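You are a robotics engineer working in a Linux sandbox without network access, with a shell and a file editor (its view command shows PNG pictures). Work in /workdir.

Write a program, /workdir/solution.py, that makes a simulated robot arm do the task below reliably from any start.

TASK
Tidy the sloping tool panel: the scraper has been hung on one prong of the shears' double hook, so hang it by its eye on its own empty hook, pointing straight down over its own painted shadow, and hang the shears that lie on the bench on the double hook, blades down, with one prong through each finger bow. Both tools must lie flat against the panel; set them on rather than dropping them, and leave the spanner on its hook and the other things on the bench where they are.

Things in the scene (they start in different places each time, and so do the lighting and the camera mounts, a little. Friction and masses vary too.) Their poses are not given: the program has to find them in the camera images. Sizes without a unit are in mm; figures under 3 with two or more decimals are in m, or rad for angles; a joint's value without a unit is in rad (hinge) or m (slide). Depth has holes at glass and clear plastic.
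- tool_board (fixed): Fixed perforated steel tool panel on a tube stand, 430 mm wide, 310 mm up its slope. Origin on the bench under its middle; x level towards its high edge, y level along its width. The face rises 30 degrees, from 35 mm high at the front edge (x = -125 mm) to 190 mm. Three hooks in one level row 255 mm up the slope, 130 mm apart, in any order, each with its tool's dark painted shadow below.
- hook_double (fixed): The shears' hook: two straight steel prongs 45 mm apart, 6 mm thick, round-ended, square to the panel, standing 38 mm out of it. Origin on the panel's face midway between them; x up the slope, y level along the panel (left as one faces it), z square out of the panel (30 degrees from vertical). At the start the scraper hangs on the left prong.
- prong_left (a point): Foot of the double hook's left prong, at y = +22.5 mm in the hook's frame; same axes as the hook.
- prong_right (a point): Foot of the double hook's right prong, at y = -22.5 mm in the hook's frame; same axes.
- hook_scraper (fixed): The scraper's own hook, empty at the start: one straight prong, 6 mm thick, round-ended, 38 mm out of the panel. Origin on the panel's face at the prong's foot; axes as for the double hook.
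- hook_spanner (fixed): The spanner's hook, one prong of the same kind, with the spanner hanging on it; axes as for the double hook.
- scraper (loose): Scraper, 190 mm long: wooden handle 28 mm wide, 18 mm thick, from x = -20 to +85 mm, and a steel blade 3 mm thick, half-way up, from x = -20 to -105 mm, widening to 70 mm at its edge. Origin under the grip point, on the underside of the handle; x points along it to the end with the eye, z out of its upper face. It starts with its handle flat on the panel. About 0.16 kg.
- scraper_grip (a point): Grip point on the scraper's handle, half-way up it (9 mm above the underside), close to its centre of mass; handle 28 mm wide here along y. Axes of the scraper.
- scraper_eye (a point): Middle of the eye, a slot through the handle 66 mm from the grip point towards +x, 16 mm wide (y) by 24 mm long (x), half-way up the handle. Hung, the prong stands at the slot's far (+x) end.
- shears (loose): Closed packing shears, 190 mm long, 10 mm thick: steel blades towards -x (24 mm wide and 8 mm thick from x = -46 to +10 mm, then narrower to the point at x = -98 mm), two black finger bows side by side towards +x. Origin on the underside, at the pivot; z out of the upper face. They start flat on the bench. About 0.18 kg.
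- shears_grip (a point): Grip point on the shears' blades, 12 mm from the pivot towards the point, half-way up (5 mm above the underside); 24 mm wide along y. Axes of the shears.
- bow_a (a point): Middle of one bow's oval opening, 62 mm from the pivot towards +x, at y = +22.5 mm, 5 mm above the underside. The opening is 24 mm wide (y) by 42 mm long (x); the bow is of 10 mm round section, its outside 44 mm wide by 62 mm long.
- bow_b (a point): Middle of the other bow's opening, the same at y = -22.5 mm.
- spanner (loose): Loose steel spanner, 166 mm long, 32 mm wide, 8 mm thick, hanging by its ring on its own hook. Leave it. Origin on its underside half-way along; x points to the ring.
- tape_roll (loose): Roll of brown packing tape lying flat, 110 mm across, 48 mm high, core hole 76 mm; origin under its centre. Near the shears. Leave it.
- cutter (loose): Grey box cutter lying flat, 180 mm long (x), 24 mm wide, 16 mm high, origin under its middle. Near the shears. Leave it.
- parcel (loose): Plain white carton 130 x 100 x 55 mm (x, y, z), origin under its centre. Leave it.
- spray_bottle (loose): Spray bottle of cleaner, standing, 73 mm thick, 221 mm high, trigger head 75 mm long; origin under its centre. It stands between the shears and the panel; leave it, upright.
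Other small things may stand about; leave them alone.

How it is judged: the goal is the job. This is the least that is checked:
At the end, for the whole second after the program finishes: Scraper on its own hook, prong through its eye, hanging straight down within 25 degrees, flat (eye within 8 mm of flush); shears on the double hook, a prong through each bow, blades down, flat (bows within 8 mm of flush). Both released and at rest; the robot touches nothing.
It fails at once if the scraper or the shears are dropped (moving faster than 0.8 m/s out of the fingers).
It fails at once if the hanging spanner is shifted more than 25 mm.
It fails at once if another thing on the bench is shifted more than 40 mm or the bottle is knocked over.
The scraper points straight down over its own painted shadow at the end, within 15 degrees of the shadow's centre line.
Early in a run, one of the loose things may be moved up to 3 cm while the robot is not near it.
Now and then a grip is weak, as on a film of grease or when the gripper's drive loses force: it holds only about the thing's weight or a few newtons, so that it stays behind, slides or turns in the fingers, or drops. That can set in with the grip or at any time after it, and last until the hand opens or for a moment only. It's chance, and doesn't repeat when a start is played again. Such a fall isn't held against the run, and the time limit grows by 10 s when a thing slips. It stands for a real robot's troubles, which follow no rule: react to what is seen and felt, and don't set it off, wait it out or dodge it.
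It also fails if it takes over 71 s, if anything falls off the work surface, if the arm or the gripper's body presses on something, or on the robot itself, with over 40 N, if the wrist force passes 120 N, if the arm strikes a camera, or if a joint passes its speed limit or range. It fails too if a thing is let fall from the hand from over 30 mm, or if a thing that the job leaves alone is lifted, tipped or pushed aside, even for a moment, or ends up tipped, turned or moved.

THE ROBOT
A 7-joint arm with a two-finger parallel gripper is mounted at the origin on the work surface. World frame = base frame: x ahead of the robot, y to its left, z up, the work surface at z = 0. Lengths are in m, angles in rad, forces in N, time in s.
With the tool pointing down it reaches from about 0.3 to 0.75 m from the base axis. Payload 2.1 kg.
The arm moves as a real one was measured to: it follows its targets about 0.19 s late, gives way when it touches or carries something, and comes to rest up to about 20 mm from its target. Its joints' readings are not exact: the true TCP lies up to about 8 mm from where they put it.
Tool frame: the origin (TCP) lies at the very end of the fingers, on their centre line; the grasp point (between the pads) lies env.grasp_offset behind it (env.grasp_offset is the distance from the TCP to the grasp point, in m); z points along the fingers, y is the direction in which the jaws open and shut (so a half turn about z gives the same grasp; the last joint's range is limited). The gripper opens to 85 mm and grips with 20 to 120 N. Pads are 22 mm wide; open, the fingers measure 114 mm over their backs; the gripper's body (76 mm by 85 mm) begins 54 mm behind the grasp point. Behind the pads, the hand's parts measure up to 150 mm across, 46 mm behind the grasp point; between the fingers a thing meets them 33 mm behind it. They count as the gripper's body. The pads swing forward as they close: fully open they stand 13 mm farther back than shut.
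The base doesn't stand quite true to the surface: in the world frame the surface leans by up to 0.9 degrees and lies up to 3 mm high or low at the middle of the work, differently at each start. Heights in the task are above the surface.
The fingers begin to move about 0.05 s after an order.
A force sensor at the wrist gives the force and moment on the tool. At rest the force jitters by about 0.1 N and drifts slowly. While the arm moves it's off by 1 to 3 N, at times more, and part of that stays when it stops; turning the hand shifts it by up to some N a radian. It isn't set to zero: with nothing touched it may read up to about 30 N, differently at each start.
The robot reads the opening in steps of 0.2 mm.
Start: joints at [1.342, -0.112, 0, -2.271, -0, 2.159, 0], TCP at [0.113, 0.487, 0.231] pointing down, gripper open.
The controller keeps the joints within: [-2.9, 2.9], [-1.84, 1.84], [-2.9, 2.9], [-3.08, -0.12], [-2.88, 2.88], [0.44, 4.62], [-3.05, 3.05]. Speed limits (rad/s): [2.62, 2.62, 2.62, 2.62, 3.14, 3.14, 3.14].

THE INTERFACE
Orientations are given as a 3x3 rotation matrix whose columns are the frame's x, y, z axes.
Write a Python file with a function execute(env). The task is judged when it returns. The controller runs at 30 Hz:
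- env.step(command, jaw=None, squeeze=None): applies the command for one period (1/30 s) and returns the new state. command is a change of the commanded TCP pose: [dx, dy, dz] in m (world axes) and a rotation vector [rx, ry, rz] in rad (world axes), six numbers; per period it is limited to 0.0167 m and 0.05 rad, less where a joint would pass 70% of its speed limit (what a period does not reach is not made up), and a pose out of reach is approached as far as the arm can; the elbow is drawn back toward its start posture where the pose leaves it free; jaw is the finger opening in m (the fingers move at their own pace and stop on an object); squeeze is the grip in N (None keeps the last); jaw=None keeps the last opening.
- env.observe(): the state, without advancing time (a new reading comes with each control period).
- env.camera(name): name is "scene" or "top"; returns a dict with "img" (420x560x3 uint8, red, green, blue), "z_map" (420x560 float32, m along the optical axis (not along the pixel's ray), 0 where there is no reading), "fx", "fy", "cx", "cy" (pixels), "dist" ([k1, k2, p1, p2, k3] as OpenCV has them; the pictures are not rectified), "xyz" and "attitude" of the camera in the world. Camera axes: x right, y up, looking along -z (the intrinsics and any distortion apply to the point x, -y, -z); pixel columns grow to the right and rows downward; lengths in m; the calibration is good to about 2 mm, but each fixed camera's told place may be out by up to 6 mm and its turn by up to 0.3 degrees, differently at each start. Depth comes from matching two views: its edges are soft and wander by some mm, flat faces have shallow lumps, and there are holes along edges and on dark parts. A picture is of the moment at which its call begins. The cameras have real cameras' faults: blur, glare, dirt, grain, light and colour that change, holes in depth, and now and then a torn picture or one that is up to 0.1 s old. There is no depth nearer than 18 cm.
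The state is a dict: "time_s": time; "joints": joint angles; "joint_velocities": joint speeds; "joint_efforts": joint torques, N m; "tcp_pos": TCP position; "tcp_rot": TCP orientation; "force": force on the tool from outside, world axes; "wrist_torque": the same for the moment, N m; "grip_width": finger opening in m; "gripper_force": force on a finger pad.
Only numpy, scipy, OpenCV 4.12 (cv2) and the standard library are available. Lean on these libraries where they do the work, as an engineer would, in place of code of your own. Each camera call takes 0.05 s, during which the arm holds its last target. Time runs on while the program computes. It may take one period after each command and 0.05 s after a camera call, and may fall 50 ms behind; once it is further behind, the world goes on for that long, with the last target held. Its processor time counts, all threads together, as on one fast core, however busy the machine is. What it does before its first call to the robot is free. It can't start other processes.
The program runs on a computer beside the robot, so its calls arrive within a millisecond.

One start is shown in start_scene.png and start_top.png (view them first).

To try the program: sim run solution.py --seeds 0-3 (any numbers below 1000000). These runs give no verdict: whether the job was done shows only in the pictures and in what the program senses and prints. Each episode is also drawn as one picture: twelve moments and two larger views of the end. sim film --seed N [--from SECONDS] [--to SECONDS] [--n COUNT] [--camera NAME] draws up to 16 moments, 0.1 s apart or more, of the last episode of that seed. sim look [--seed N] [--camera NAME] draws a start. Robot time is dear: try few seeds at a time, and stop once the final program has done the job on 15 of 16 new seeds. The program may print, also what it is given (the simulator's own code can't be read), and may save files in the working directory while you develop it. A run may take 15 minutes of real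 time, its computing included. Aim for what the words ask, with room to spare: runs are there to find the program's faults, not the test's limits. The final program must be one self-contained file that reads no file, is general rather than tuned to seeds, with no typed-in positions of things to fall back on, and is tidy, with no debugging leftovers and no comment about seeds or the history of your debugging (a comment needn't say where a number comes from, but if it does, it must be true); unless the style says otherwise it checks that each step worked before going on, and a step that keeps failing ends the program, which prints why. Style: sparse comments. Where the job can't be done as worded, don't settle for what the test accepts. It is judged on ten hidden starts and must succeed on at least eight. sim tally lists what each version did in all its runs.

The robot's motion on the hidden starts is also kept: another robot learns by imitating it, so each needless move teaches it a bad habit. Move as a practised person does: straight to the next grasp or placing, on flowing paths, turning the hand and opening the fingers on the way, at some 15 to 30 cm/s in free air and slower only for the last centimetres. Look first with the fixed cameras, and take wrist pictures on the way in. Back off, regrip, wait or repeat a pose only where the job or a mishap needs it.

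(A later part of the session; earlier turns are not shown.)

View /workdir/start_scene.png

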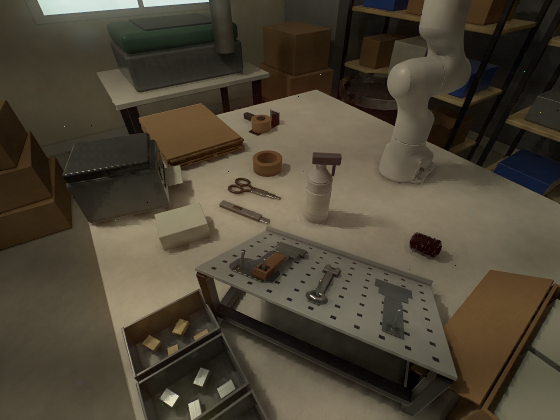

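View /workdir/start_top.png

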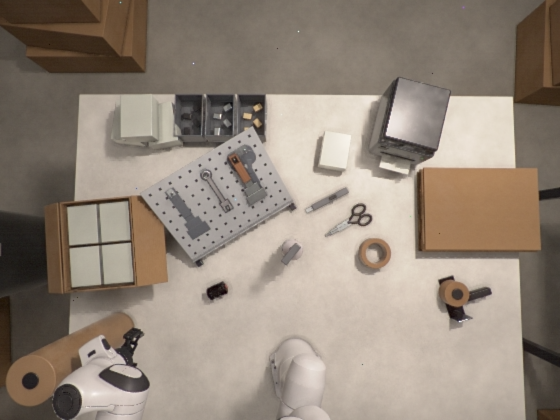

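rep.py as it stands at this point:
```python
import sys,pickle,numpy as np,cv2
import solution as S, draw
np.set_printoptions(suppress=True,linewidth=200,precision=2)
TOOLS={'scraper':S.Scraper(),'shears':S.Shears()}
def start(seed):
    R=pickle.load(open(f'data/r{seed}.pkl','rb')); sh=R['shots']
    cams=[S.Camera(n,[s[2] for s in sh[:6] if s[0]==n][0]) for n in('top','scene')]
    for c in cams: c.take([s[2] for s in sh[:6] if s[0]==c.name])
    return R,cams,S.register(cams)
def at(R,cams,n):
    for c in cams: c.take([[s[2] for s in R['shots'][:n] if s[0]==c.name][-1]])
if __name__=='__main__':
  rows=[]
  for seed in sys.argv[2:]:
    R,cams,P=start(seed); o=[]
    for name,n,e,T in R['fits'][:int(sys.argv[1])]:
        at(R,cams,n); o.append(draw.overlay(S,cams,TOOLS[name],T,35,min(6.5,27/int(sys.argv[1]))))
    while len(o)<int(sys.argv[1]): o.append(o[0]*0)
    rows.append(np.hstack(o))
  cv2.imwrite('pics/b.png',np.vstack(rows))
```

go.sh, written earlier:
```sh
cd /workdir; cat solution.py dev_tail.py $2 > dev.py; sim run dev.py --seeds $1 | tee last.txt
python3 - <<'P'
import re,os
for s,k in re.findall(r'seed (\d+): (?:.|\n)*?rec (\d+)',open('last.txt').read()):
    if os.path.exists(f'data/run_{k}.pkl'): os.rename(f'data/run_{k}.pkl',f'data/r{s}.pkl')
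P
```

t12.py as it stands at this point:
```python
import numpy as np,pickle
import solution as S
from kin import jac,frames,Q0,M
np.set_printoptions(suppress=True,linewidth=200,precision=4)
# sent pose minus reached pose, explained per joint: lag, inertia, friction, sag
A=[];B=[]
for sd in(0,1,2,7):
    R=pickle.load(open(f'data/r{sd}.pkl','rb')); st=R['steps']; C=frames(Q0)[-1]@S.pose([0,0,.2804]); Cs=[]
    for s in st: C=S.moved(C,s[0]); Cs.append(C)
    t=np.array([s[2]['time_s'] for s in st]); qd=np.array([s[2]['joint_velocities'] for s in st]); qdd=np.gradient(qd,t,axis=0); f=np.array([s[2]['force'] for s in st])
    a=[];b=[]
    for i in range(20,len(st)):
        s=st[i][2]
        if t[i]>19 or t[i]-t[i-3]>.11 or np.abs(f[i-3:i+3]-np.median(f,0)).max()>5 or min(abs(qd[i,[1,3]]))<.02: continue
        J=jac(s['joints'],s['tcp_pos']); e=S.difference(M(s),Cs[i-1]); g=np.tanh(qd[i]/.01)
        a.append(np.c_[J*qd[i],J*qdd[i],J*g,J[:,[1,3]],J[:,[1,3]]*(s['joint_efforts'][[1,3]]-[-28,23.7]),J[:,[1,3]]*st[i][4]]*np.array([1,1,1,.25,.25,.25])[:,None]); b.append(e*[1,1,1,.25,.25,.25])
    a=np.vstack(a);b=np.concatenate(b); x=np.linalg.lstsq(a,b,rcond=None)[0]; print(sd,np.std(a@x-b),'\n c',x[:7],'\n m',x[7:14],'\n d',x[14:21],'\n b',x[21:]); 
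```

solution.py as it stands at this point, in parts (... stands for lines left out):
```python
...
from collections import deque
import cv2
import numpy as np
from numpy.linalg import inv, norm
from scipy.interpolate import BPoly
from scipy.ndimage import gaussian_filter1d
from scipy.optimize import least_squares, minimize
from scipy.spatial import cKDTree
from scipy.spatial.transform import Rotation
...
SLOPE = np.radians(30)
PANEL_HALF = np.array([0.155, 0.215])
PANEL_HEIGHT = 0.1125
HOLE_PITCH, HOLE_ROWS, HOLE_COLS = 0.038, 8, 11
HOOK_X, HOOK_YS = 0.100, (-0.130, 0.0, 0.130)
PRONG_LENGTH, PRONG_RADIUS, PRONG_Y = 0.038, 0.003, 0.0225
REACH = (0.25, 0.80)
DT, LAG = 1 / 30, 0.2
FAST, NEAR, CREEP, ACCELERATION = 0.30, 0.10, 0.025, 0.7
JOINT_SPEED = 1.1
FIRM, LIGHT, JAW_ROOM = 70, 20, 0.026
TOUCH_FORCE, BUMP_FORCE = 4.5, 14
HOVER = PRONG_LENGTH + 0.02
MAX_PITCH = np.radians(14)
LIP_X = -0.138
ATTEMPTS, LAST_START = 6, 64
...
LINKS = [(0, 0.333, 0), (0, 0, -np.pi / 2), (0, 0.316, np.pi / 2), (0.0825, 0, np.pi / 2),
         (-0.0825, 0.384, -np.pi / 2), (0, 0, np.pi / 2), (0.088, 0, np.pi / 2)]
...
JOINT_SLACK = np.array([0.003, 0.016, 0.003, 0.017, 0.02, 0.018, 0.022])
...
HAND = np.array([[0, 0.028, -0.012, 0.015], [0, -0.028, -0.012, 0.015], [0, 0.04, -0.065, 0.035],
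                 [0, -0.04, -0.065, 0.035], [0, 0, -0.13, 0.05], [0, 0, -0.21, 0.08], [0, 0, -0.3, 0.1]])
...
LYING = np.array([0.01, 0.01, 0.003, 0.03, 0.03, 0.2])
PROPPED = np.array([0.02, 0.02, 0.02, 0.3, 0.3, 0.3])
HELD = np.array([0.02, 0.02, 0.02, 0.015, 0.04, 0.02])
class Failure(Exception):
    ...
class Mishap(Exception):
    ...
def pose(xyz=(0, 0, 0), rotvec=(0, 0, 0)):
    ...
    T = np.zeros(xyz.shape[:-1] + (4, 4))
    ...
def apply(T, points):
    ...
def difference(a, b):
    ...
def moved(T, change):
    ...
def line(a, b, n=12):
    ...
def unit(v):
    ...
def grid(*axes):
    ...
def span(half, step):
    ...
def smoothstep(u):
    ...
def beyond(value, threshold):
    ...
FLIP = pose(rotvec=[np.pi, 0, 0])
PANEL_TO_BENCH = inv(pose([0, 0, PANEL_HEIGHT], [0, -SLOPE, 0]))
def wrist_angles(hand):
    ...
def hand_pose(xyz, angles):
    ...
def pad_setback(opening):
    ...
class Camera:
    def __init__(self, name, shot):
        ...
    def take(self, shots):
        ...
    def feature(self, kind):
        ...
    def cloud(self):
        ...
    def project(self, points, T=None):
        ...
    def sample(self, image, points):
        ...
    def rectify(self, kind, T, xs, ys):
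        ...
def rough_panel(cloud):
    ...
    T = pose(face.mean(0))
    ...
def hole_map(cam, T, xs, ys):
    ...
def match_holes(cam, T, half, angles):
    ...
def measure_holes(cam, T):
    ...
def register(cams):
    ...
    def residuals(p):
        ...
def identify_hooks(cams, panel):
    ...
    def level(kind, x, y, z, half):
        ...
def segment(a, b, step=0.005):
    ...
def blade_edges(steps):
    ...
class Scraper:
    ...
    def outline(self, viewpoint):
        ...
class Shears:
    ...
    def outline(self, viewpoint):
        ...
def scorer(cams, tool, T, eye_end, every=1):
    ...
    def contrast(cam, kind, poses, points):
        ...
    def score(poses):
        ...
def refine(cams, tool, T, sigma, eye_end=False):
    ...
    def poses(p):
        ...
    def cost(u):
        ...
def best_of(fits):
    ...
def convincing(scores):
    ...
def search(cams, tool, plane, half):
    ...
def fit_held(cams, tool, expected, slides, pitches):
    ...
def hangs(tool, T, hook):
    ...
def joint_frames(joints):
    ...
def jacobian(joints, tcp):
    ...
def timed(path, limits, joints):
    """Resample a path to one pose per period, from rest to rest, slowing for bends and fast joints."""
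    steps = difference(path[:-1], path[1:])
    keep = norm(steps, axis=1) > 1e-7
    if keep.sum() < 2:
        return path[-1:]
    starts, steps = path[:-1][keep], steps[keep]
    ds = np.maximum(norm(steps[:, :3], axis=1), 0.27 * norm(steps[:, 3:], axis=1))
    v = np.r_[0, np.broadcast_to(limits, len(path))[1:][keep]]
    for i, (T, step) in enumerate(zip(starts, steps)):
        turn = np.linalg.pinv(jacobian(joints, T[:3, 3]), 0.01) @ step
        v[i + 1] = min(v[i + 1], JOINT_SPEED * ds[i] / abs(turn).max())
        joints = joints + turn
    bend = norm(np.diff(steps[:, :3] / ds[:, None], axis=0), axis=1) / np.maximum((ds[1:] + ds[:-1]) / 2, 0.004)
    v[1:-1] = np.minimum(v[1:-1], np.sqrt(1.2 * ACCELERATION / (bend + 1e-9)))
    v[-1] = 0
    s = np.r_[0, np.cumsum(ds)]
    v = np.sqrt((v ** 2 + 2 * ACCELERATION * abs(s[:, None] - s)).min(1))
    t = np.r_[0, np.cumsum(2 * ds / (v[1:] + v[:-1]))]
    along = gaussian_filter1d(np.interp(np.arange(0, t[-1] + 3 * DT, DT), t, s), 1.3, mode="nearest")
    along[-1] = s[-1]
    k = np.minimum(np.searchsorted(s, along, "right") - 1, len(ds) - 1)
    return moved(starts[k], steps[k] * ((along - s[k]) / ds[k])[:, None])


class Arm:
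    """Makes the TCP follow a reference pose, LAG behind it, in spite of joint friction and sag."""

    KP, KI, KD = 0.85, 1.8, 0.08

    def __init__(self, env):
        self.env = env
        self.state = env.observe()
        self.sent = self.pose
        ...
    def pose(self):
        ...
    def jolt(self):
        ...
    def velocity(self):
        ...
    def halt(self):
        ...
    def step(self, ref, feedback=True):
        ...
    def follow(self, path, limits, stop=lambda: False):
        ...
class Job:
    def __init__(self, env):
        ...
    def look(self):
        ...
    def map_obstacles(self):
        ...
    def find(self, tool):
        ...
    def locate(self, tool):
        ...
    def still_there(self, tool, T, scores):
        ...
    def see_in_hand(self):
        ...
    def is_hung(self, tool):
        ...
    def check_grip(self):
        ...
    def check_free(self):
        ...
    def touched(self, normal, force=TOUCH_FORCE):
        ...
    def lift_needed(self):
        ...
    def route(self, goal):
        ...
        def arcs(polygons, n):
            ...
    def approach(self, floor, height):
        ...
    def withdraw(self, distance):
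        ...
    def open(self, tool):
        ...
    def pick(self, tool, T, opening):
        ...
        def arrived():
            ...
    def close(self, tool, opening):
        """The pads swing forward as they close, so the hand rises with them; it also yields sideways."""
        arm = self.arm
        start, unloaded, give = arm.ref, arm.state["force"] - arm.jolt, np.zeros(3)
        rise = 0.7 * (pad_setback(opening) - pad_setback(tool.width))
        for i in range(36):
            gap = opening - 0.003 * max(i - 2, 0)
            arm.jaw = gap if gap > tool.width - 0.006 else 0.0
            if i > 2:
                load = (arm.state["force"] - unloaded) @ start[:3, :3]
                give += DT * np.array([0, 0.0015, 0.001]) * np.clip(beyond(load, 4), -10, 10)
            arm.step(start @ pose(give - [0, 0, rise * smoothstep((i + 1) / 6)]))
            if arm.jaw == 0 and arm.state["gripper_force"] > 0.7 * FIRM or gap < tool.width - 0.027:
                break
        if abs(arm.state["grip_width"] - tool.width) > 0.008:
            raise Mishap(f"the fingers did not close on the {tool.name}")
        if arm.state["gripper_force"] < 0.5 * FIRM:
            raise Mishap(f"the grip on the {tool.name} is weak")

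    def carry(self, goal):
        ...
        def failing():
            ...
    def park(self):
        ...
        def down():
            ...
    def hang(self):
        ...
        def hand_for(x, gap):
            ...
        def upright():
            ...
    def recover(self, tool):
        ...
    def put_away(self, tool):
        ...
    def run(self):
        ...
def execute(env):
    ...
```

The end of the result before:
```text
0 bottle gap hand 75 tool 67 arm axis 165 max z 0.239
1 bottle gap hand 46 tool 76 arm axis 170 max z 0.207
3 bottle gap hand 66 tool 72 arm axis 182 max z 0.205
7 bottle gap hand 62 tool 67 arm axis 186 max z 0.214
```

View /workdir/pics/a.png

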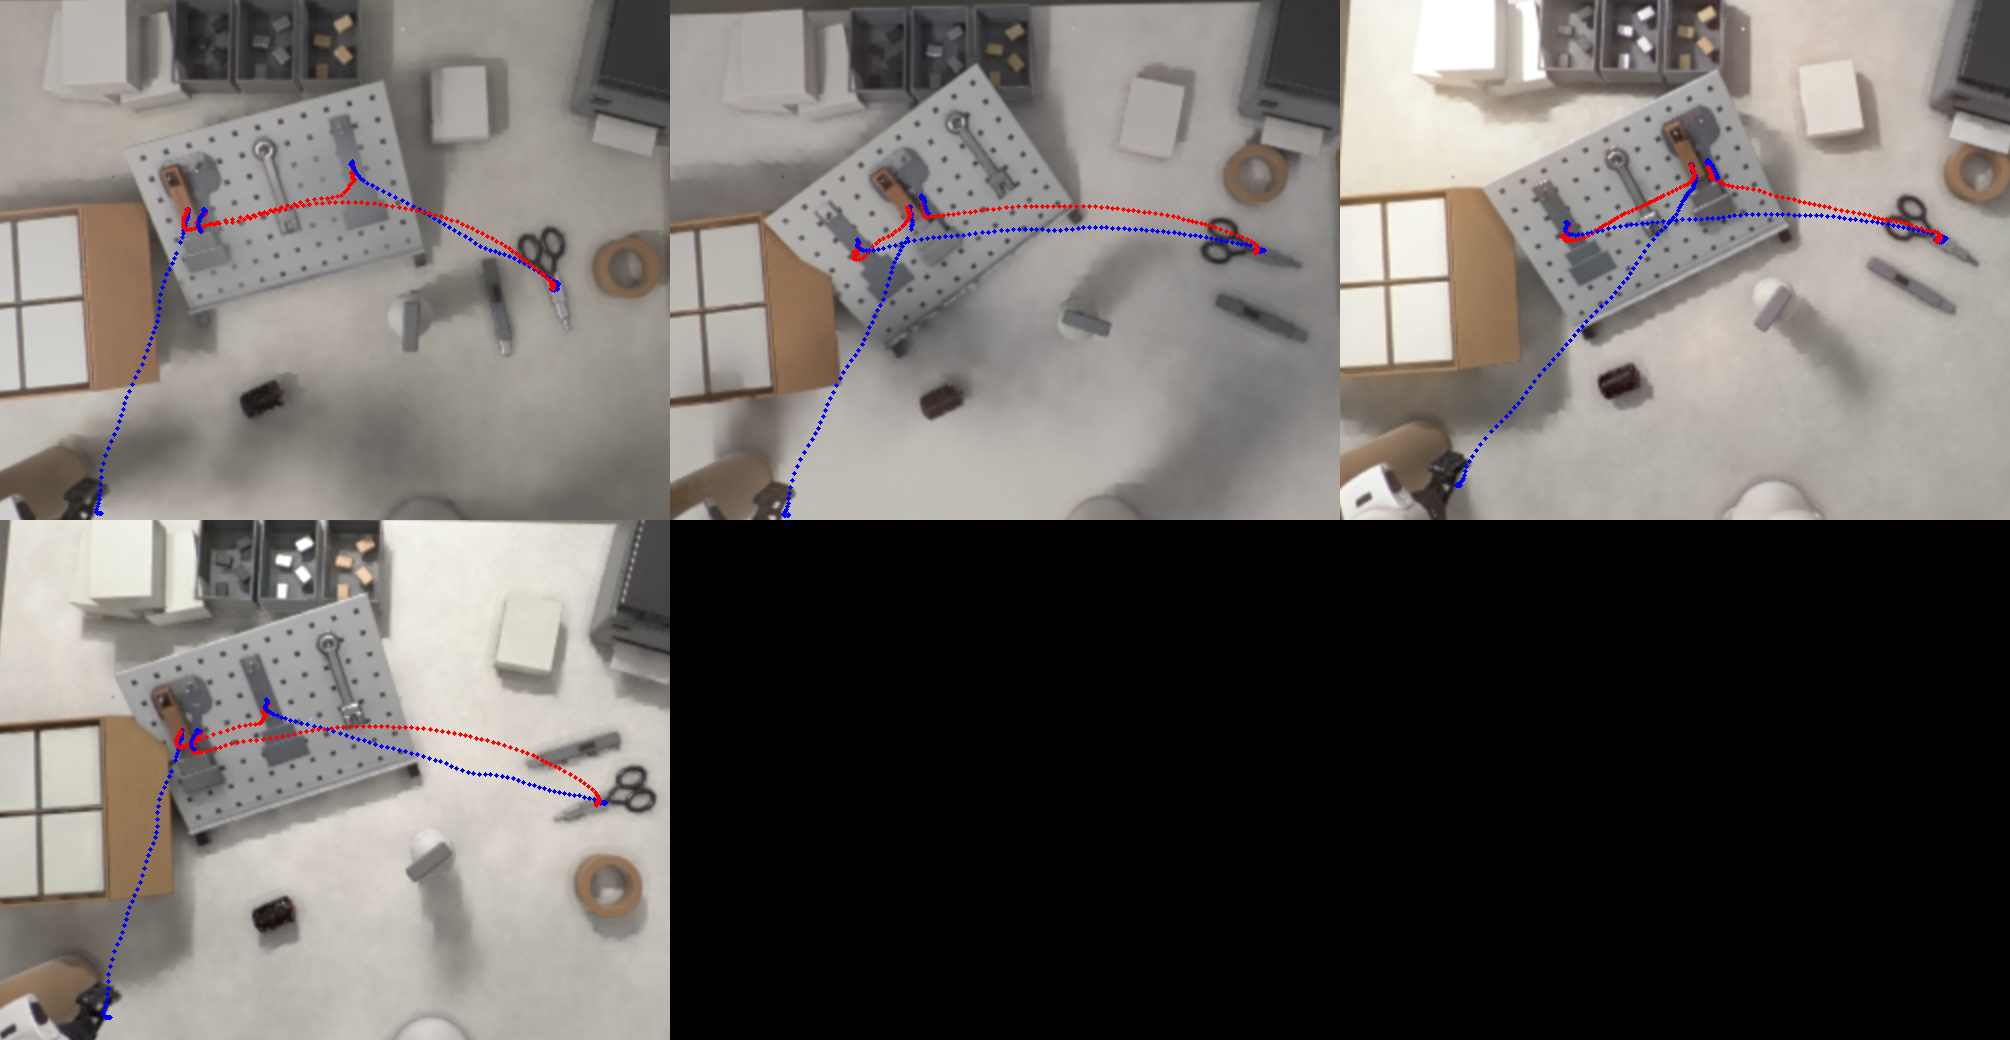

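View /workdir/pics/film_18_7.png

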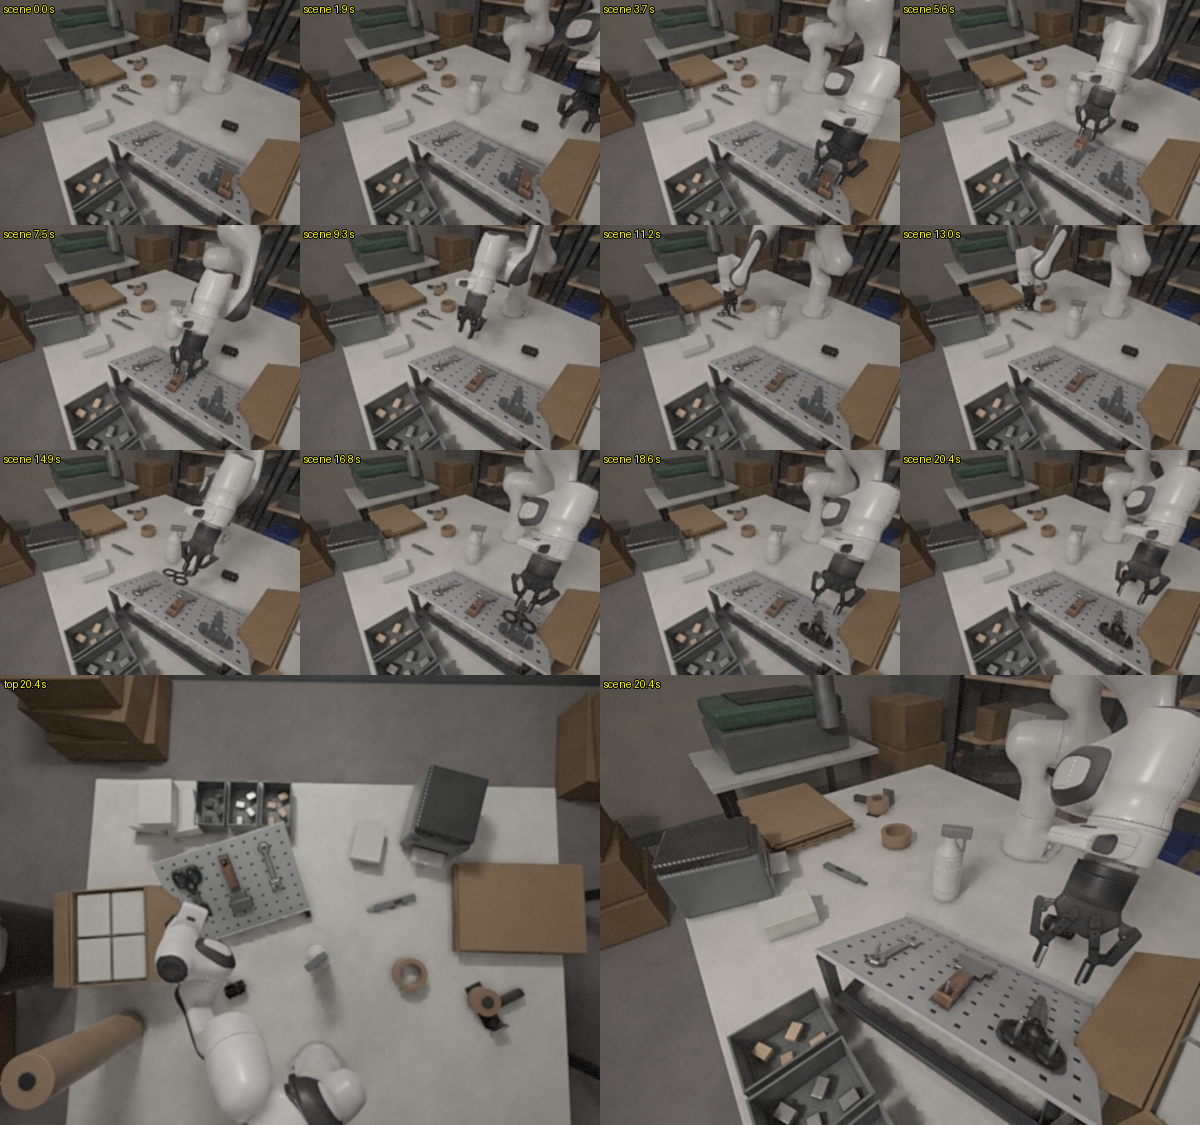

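```bash
cd /workdir; sed -i 's/KP, KI, KD = 0.85, 1.8, 0.08/KP, KI, KD = 0.75, 1.8, 0.06/; s/0.003 \* max(i - 2, 0)/0.003 * max(i - 3, 0)/' solution.py
cat > f_drop.py <<'E'

_F={}
def FAULT(c,jaw,sq,e):
    if not _J: return c,jaw,sq
    J=_J[0]; s=e.observe(); t=s['time_s']
    if J.held and J.picked_at is not None:
        n=J.held.name; d=np.linalg.norm(s['tcp_pos']-J.picked_at[:3,3]); k=int(abs(REC['shots'][0][2]['xyz'][0])*1e6)
        lim={'scraper':.065+(k%7)*.008,'shears':.1+(k%11)*.035}[n]
        if n not in _F and d>lim: _F[n]=t; print('INJECT drop',n,round(t,1),round(lim,3))
        if n in _F and t-_F[n]<.15: return c,.034,sq
    return c,jaw,sq
E
bash go.sh 10-13 f_drop.py | grep -v close:
```

```text
seed 10: ran (42.22 s, 1.92 s of it while the program computed)
  peaks (forces smoothed over 0.04 s; joint_speed as a share of its limit): {'wrist_N': 45.2, 'joint_speed': 0.69}
  printed:
    0.5 find scraper [0.44 0.68] [ 24.2 153.3   8.    0.4  -1.7  -0.8]
    3.9 picked w 26.6 f 63 hand-tool [ 2.6 -1.6 -5.7 -0.4  1.4 -0.2]
    INJECT drop scraper 5.0 0.105
    5.4 s: the scraper slipped out of the fingers; trying again.
    7.0 find scraper [0.14 0.08] [-708.2 -538.9  274.2   23.7    7.9   42.2]
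    The scraper cannot be seen well; moving the arm out of the view.
    9.7 find scraper [0.35 0.52] [-133.    56.7   12.5   -0.1    1.1   -4.9]
    14.4 picked w 26.8 f 69 hand-tool [  0.1   1.2 -10.2   0.3  -1.1  -0.2]
       held fit scraper [0.41 0.66]
    17.0 grip [-3.   2.6  3.2 -0.1 -0.4  0.4]
    18.6 hangs scraper True [-77.6  -1.9   8.4  -1.   -1.    0.7] [0.42 0.61]
    18.8 find shears [0.52 0.78] [-371.8 -392.    91.4  -28.5   11.8  -69.6]
    22.9 picked w 22.7 f 52 hand-tool [ 3.8  0.7 -0.5  1.6 -1.4 -0. ]
    INJECT drop shears 24.1 0.205
    24.6 s: the shears slipped out of the fingers; trying again.
    26.0 find shears [0.41 0.74] [-197.4 -244.4   -9.7  -24.4   18.6  -55.5]
    27.2 s: something is in the way; trying again.
    28.2 find shears [0.2  0.74] [-201.1 -245.9  -10.5  -24.4   18.8  -55.7]
    28.8 s: something is in the way; trying again.
    29.9 find shears [0.18 0.7 ] [-201.9 -247.   -10.9  -23.5   18.2  -53.3]
    30.5 s: something is in the way; trying again.
    31.5 find shears [0.14 0.71] [-200.  -245.7  -10.2  -23.8   18.4  -54.1]
    The shears cannot be seen well; moving the arm out of the view.
    35.2 find shears [0.56 0.75] [-199.5 -245.3  -10.5  -24.    18.3  -54.2]
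    38.5 s: something is in the way; trying again.
    39.5 find shears [0.17 0.72] [-202.6 -246.7  -11.   -23.9   18.4  -54.3]
    40.1 s: something is in the way; trying again.
    Stopped: 6 tries did not hang the shears.
    rec 487457
seed 11: ran (35.63 s, 1.36 s of it while the program computed)
  peaks (forces smoothed over 0.04 s; joint_speed as a share of its limit): {'wrist_N': 21.52, 'joint_speed': 0.36}
  printed:
    0.5 find scraper [0.3  0.57] [24.4 22.2  8.6 -0.1 -1.4  0.8]
    4.3 picked w 26.6 f 62 hand-tool [  3.2  -3.1 -11.   -0.2   1.1  -0.3]
    5.2 s: the grip on the scraper went weak; trying again.
    6.6 find scraper [0.21 0.53] [24.6 21.6  7.7 -0.2 -2.2  3.1]
    8.6 picked w 26.6 f 62 hand-tool [  5.1  -1.2 -10.    0.2   1.7  -1. ]
    9.2 s: the grip on the scraper went weak; trying again.
    10.6 find scraper [0.19 0.51] [24.5 22.1  7.1 -0.1 -3.1  4.8]
    12.8 picked w 26.3 f 72 hand-tool [ 3.4 -5.1 -9.4 -0.   2.7 -0.3]
    INJECT drop scraper 13.8 0.097
    14.2 s: the scraper slipped out of the fingers; trying again.
    15.8 find scraper [0.08 0.56] [  18.   162.6   12.3    0.1    1.3 -171.6]
    The scraper cannot be seen well; moving the arm out of the view.
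    18.3 find scraper [0.2  0.59] [  16.7  162.9   11.3   -0.8    2.2 -171.9]
    18.3 hangs scraper False [ -83.3   32.9   11.3   -0.8    2.2 -171.9] [0.21 0.49]
    22.8 picked w 28.9 f 68 hand-tool [ -0.7  -0.2 -10.    0.8  -2.1  -1.9]
       held fit scraper [0.16 0.56]
    27.1 grip [-19.9   3.1  17.9   0.1  -0.7   1.1]
    27.9 s: the scraper stopped 46 mm short of the panel; trying again.
       held fit scraper [0.11 0.6 ]
    29.9 grip [-36.    2.7   9.7   0.4  -1.9   1.9]
    30.7 s: the scraper stopped 39 mm short of the panel; trying again.
       held fit scraper [0.15 0.55]
    32.5 grip [-24.2   4.   16.4   0.4  -3.8   2.1]
    33.3 s: the scraper stopped 43 mm short of the panel; trying again.
    Stopped: 6 tries did not hang the scraper.
    rec 436993
seed 12: ran (34.63 s, 1.07 s of it while the program computed)
  peaks (forces smoothed over 0.04 s; joint_speed as a share of its limit): {'wrist_N': 15.01, 'joint_speed': 0.55}
  printed:
    0.5 find scraper [0.47 0.73] [ 23.9 153.    7.8   0.3  -2.1  -0.4]
    3.8 picked w 26.6 f 64 hand-tool [ 1.9  1.1 -4.3 -0.3  1.8 -0.3]
    INJECT drop scraper 4.9 0.105
    5.3 s: the scraper slipped out of the fingers; trying again.
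    6.9 find scraper [0.35 0.36] [-129.9  -47.8   12.7    0.6    0.8  -18.4]
    10.7 picked w 26.8 f 70 hand-tool [  3.1  -3.1 -10.2  -0.4  -1.1  -0.7]
       held fit scraper [0.42 0.58]
    13.6 grip [-7.8  0.2  3.6 -0.1  0.1  0.5]
    15.3 hangs scraper True [-77.    3.4   8.3  -0.8  -0.9  -0.7] [0.41 0.5 ]
    15.4 find shears [0.6  0.54] [-250.5 -447.    20.3   19.7   23.    42.5]
    19.8 picked w 21.8 f 69 hand-tool [ 2.9 -3.4  0.2 -0.3 -0.7  0.1]
    INJECT drop shears 21.8 0.415
    22.3 s: the shears slipped out of the fingers; trying again.
    23.8 find shears [0.57 0.51] [-67.5 -59.    4.5  -0.1   0.    5.2]
    26.8 picked w 23.6 f 63 hand-tool [ 1.4  5.4  1.5  1.5 -0.3 -0.4]
       held fit shears [0.31 0.73]
    30.4 grip [-4.5 -3.3 -2.4 -1.2  0.9 -3. ]
    33.2 hangs shears True [-93.8   4.4   1.8   0.    0.5  -0.6] [0.41 0.49]
    33.2 hangs scraper True [-77.9   3.5   8.9  -0.7  -0.6   0.7] [0.44 0.5 ]
    Both tools hang on their hooks.
    rec 444596
seed 13: stopped at 42.51 s: the program stopped with an error, or used up its computing time (42.51 s, 3.24 s of it while the program computed)
  peaks (forces smoothed over 0.04 s; joint_speed as a share of its limit): {'wrist_N': 77.41, 'joint_speed': 0.46}
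  printed:
    Traceback (most recent call last):
      File "/workdir/dev.py", line 988, in execute
        pickle.dump(REC,open(f'/workdir/data/run_{k}.pkl','wb'))
        ~~~~~~~~~~~^^^^^^^^^^^^^^^^^^^^^^^^^^^^^^^^^^^^^^^^^^^^^
    OSError: [Errno 27] File too large
    0.5 find scraper [0.25 0.68] [ 24.6 153.    7.9   0.8  -1.5  -0.2]
    4.0 picked w 26.6 f 65 hand-tool [ 2.4 -1.2 -7.3 -0.9  1.3 -0. ]
    INJECT drop scraper 4.9 0.073
    5.3 s: the scraper slipped out of the fingers; trying again.
    6.9 find scraper [0.12 0.25] [ 13.1 204.6   9.8   0.2   0.1 164.7]
    The scraper cannot be seen well; moving the arm out of the view.
    9.8 find scraper [0.25 0.57] [-139.3   97.3   12.6    1.9    2.2   89.2]
    13.8 picked w 31.1 f 69 hand-tool [  0.7  -3.1 -13.2  -2.2  -2.3  -0.1]
    14.2 s: something is in the way; trying again.
    15.5 s: something is in the way; trying again.
       held fit scraper [0.35 0.64]
    19.0 grip [-13.6   6.6  -1.9   0.2   0.9   0.6]
    20.9 hangs scraper True [-77.6  -3.2   8.5   0.1  -0.4   1.5] [0.35 0.59]
    21.1 find shears [0.42 0.8 ] [-280.5 -418.5   37.2    8.5   28.1   17.3]
    24.8 picked w 21.8 f 69 hand-tool [ 5.  -3.1 -2.5 -0.5 -0.3  0.5]
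    25.6 s: the grip on the shears went weak; trying again.
    26.7 find shears [0.57 0.97] [-284.6 -415.7   38.5    9.5   27.3   19.3]
    28.5 picked w 21.5 f 69 hand-tool [ 2.7 -3.3 -1.3 -0.5  0.8  0.1]
    INJECT drop shears 30.1 0.31
    30.6 s: the shears slipped out of the fingers; trying again.
    32.1 find shears [0.27 0.26] [ -93.1 -169.8    6.5    0.2    0.7   -1.7]
    The shears cannot be seen well; moving the arm out of the view.
    35.5 find shears [0.24 0.26] [ -92.2 -169.5    6.6    0.2    0.4   -1.5]
    35.2 s: the shears cannot be found; trying again.
    36.6 find shears [0.26 0.26] [ -92.5 -169.1    6.7    0.1    0.7   -1.9]
    The shears cannot be seen well; moving the arm out of the view.
    37.7 find shears [0.25 0.25] [ -92.3 -169.3    6.8    0.     0.7   -1.7]
    37.3 s: the shears cannot be found; trying again.
    38.7 find shears [0.24 0.25] [ -92.5 -169.1    6.9    0.2    0.7   -1.8]
    The shears cannot be seen well; moving the arm out of the view.
    39.7 find shears [0.26 0.25] [ -92.7 -169.3    6.5    0.1    0.7   -1.9]
    39.4 s: the shears cannot be found; trying again.
    40.8 find shears [0.26 0.26] [ -92.1 -169.3    6.8    0.1    0.7   -1.7]
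    The shears cannot be seen well; moving the arm out of the view.
    41.7 find shears [0.25 0.26] [ -92.5 -169.1    6.8    0.4    0.7   -1.9]
    41.4 s: the shears cannot be found; trying again.
    Stopped: 6 tries did not hang the shears.
    rec 482994
seed 10 drawn, picture: /workdir/pics/film_22_10.png
seed 11 drawn, picture: /workdir/pics/film_22_11.png
seed 12 drawn, picture: /workdir/pics/film_22_12.png
seed 13 drawn, picture: /workdir/pics/film_22_13.png
4 run
```

View /workdir/pics/film_22_10.png

View /workdir/pics/film_22_11.png

View /workdir/pics/film_22_13.png

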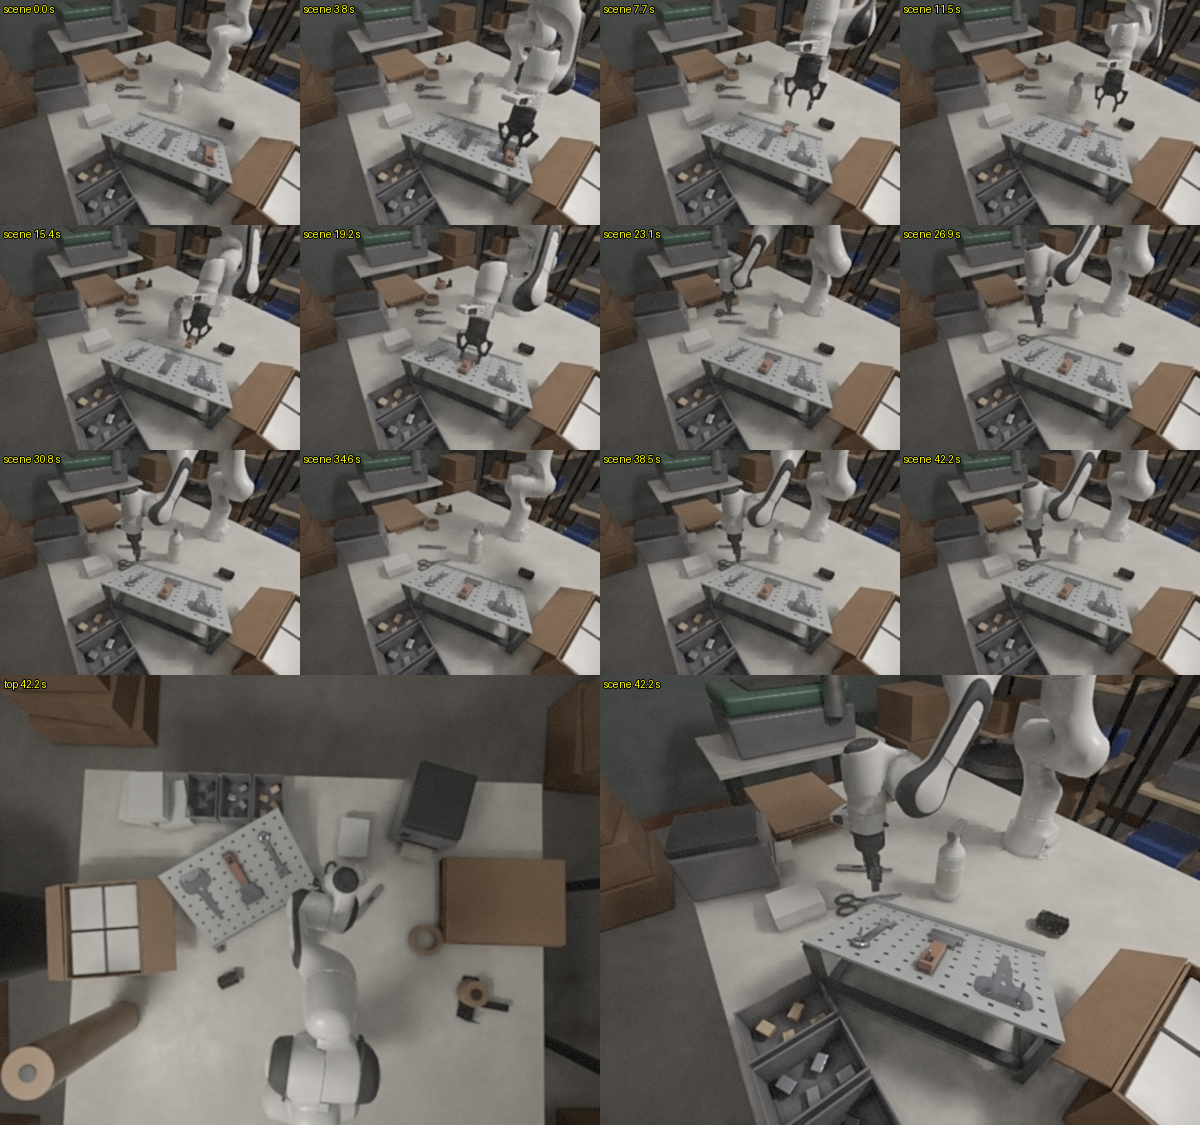

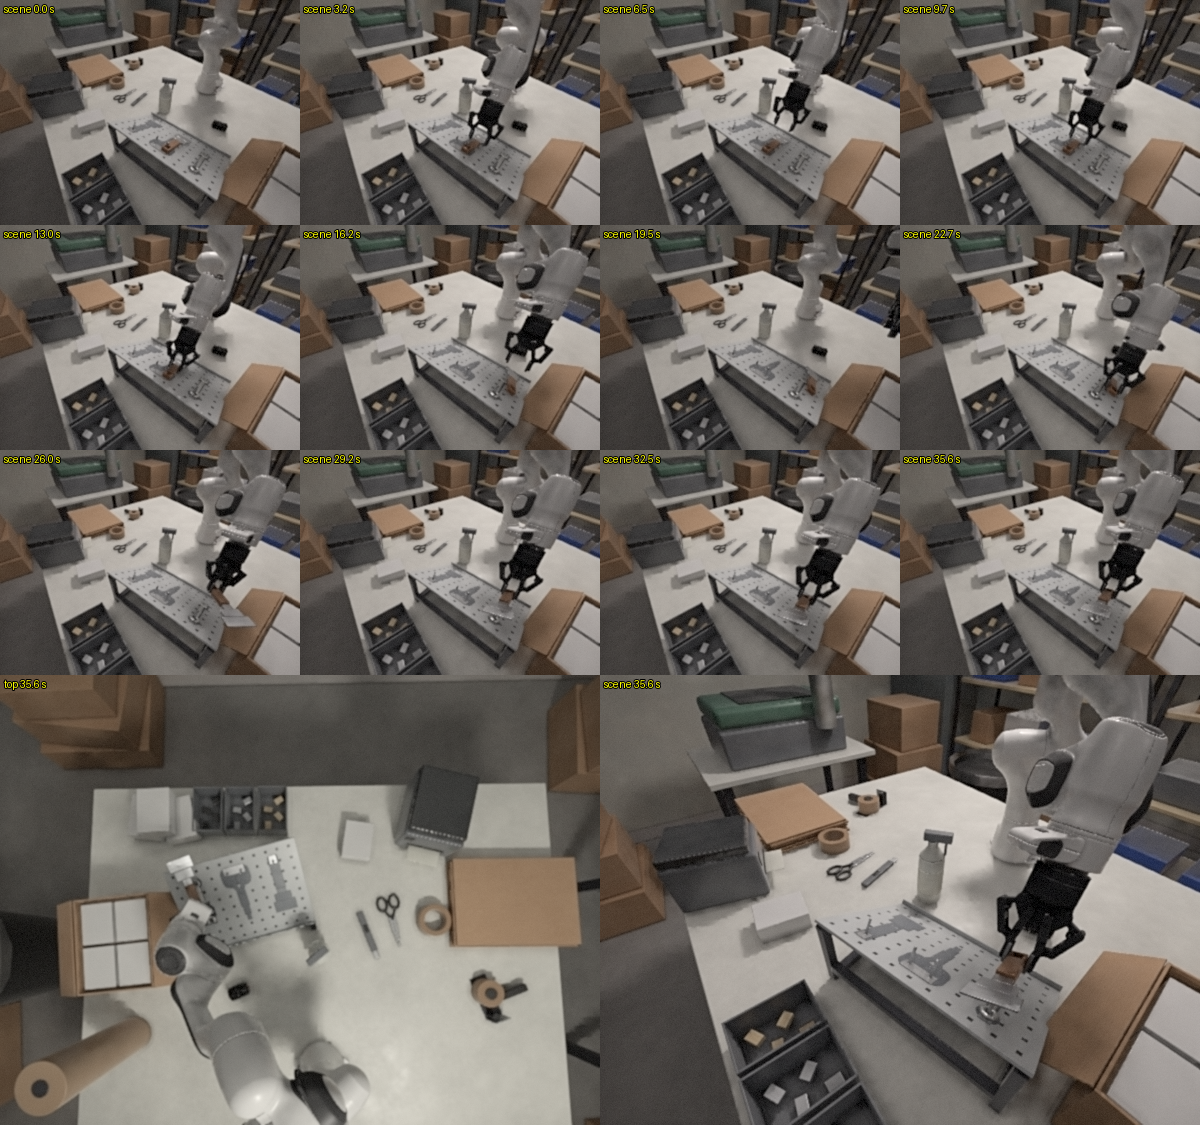

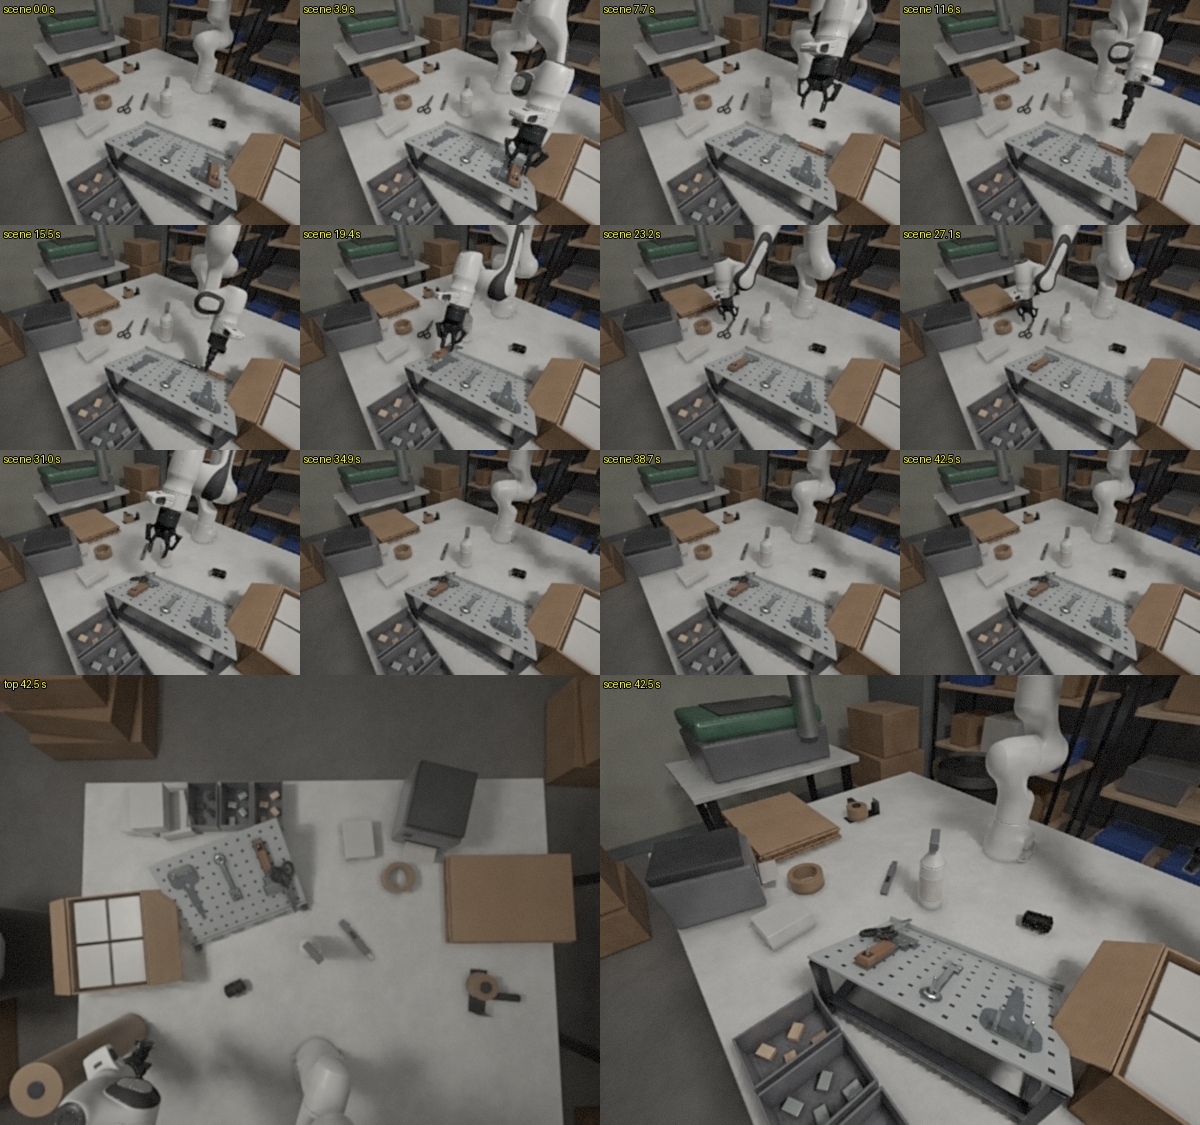

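```bash
cd /workdir; cat > t13.py <<'E'
from rep import *
for sd,t0,t1 in((11,4.2,5.3),(11,8.5,9.3),(0,12.3,13.3),(3,14.3,15.3)):
    R=pickle.load(open(f'data/r{sd}.pkl','rb')); st=[s[2] for s in R['steps'] if t0<s[2]['time_s']<t1]
    print(sd,' '.join('%.0f/%.0f/%.0f'%(s['gripper_force'],s['grip_width']*1e3,np.linalg.norm(s['tcp_pos']-st[3]['tcp_pos'])*1e3) for s in st))
tool=TOOLS['scraper']
def eye(cams,T):
    o=[]
    for cam in cams:
        p=[cam.sample(cam.img,S.apply(T,S.grid(x+S.span(.006,.002),S.span(.004,.002),[.009])[:,:,0]))*cam.balance for x in(.066,.0325,-.001)]
        m=np.median(p[1],axis=(0,1)); o+=[np.linalg.norm(q-m,axis=2).mean() for q in(p[0],p[2])]
    return np.array(o)
for sd,ts in((0,[0]),(1,[0]),(2,[0]),(3,[0]),(7,[0]),(10,[0,9.7]),(11,[0,15.8,18.3]),(12,[0,6.9])):
    R,cams,P=start(sd)
    for t in ts:
        if t: at(R,cams,sum(s[1]['time_s']<t for s in R['shots']))
        T,sc=S.search(cams,tool,P,S.PANEL_HALF); print(sd,t,sc,eye(cams,T))
E
python3 t13.py
```

```text
11 0/32/3 1/29/2 62/27/2 70/26/0 70/26/1 70/26/2 70/26/3 70/26/3 70/26/3 70/26/2 70/26/2 70/26/1 33/27/2 15/28/3 13/28/5 74/26/7 74/26/8 74/26/9 75/26/8 75/26/7 75/26/7 75/26/6 76/26/5 76/26/5 22/27/5 0/32/5 0/37/6 0/42/7 0/47/9 0/52/10 0/54/11
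11 0/32/4 0/29/3 62/27/2 70/26/0 71/26/0 71/26/0 70/26/1 70/26/2 30/27/2 23/27/3 21/27/4 20/27/5 20/27/6 21/28/7 20/28/7 0/29/7 0/33/7 0/38/7 0/43/8 0/48/8 0/53/9 0/54/9
0 1/28/1 1/25/1 48/22/0 69/22/0 70/22/0 69/22/0 69/22/1 69/22/1 69/22/1 58/22/2 20/23/4 7/24/6 5/24/8 5/24/9 5/24/11 4/24/11 1/24/10 1/24/9 1/24/8 2/24/7 3/24/6 4/24/5 5/24/5 5/24/5 0/25/4 0/30/3 0/35/3 0/40/3 0/45/3 0/49/3
3 0/25/1 47/22/1 69/22/0 69/22/0 69/22/0 69/22/0 69/22/0 69/22/1 58/22/1 21/23/2 12/24/3 12/24/5 11/24/6 11/24/7 11/24/7 11/24/7 11/24/7 10/24/7 10/24/6 10/24/6 9/24/6 9/24/6 0/25/5 0/30/5 0/35/5 0/39/4 0/44/4 0/49/4 0/50/5
0 0 [0.3  0.83] [0.65 0.06 0.46 0.04]
1 0 [0.38 0.72] [0.53 0.01 0.6  0.02]
2 0 [0.47 0.66] [0.73 0.04 0.44 0.02]
3 0 [0.38 0.55] [0.51 0.01 0.19 0.05]
7 0 [0.4  0.76] [0.59 0.03 0.23 0.02]
10 0 [0.44 0.68] [0.71 0.03 0.66 0.01]
10 9.7 [0.35 0.52] [0.59 0.08 0.54 0.03]
11 0 [0.3  0.57] [0.38 0.08 0.72 0.06]
11 15.8 [0.08 0.56] [0.48 0.68 0.07 0.48]
11 18.3 [0.2  0.59] [0.08 0.13 0.03 0.5 ]
12 0 [0.47 0.73] [0.58 0.03 0.38 0.02]
12 6.9 [0.35 0.36] [0.65 0.06 0.32 0.02]
```

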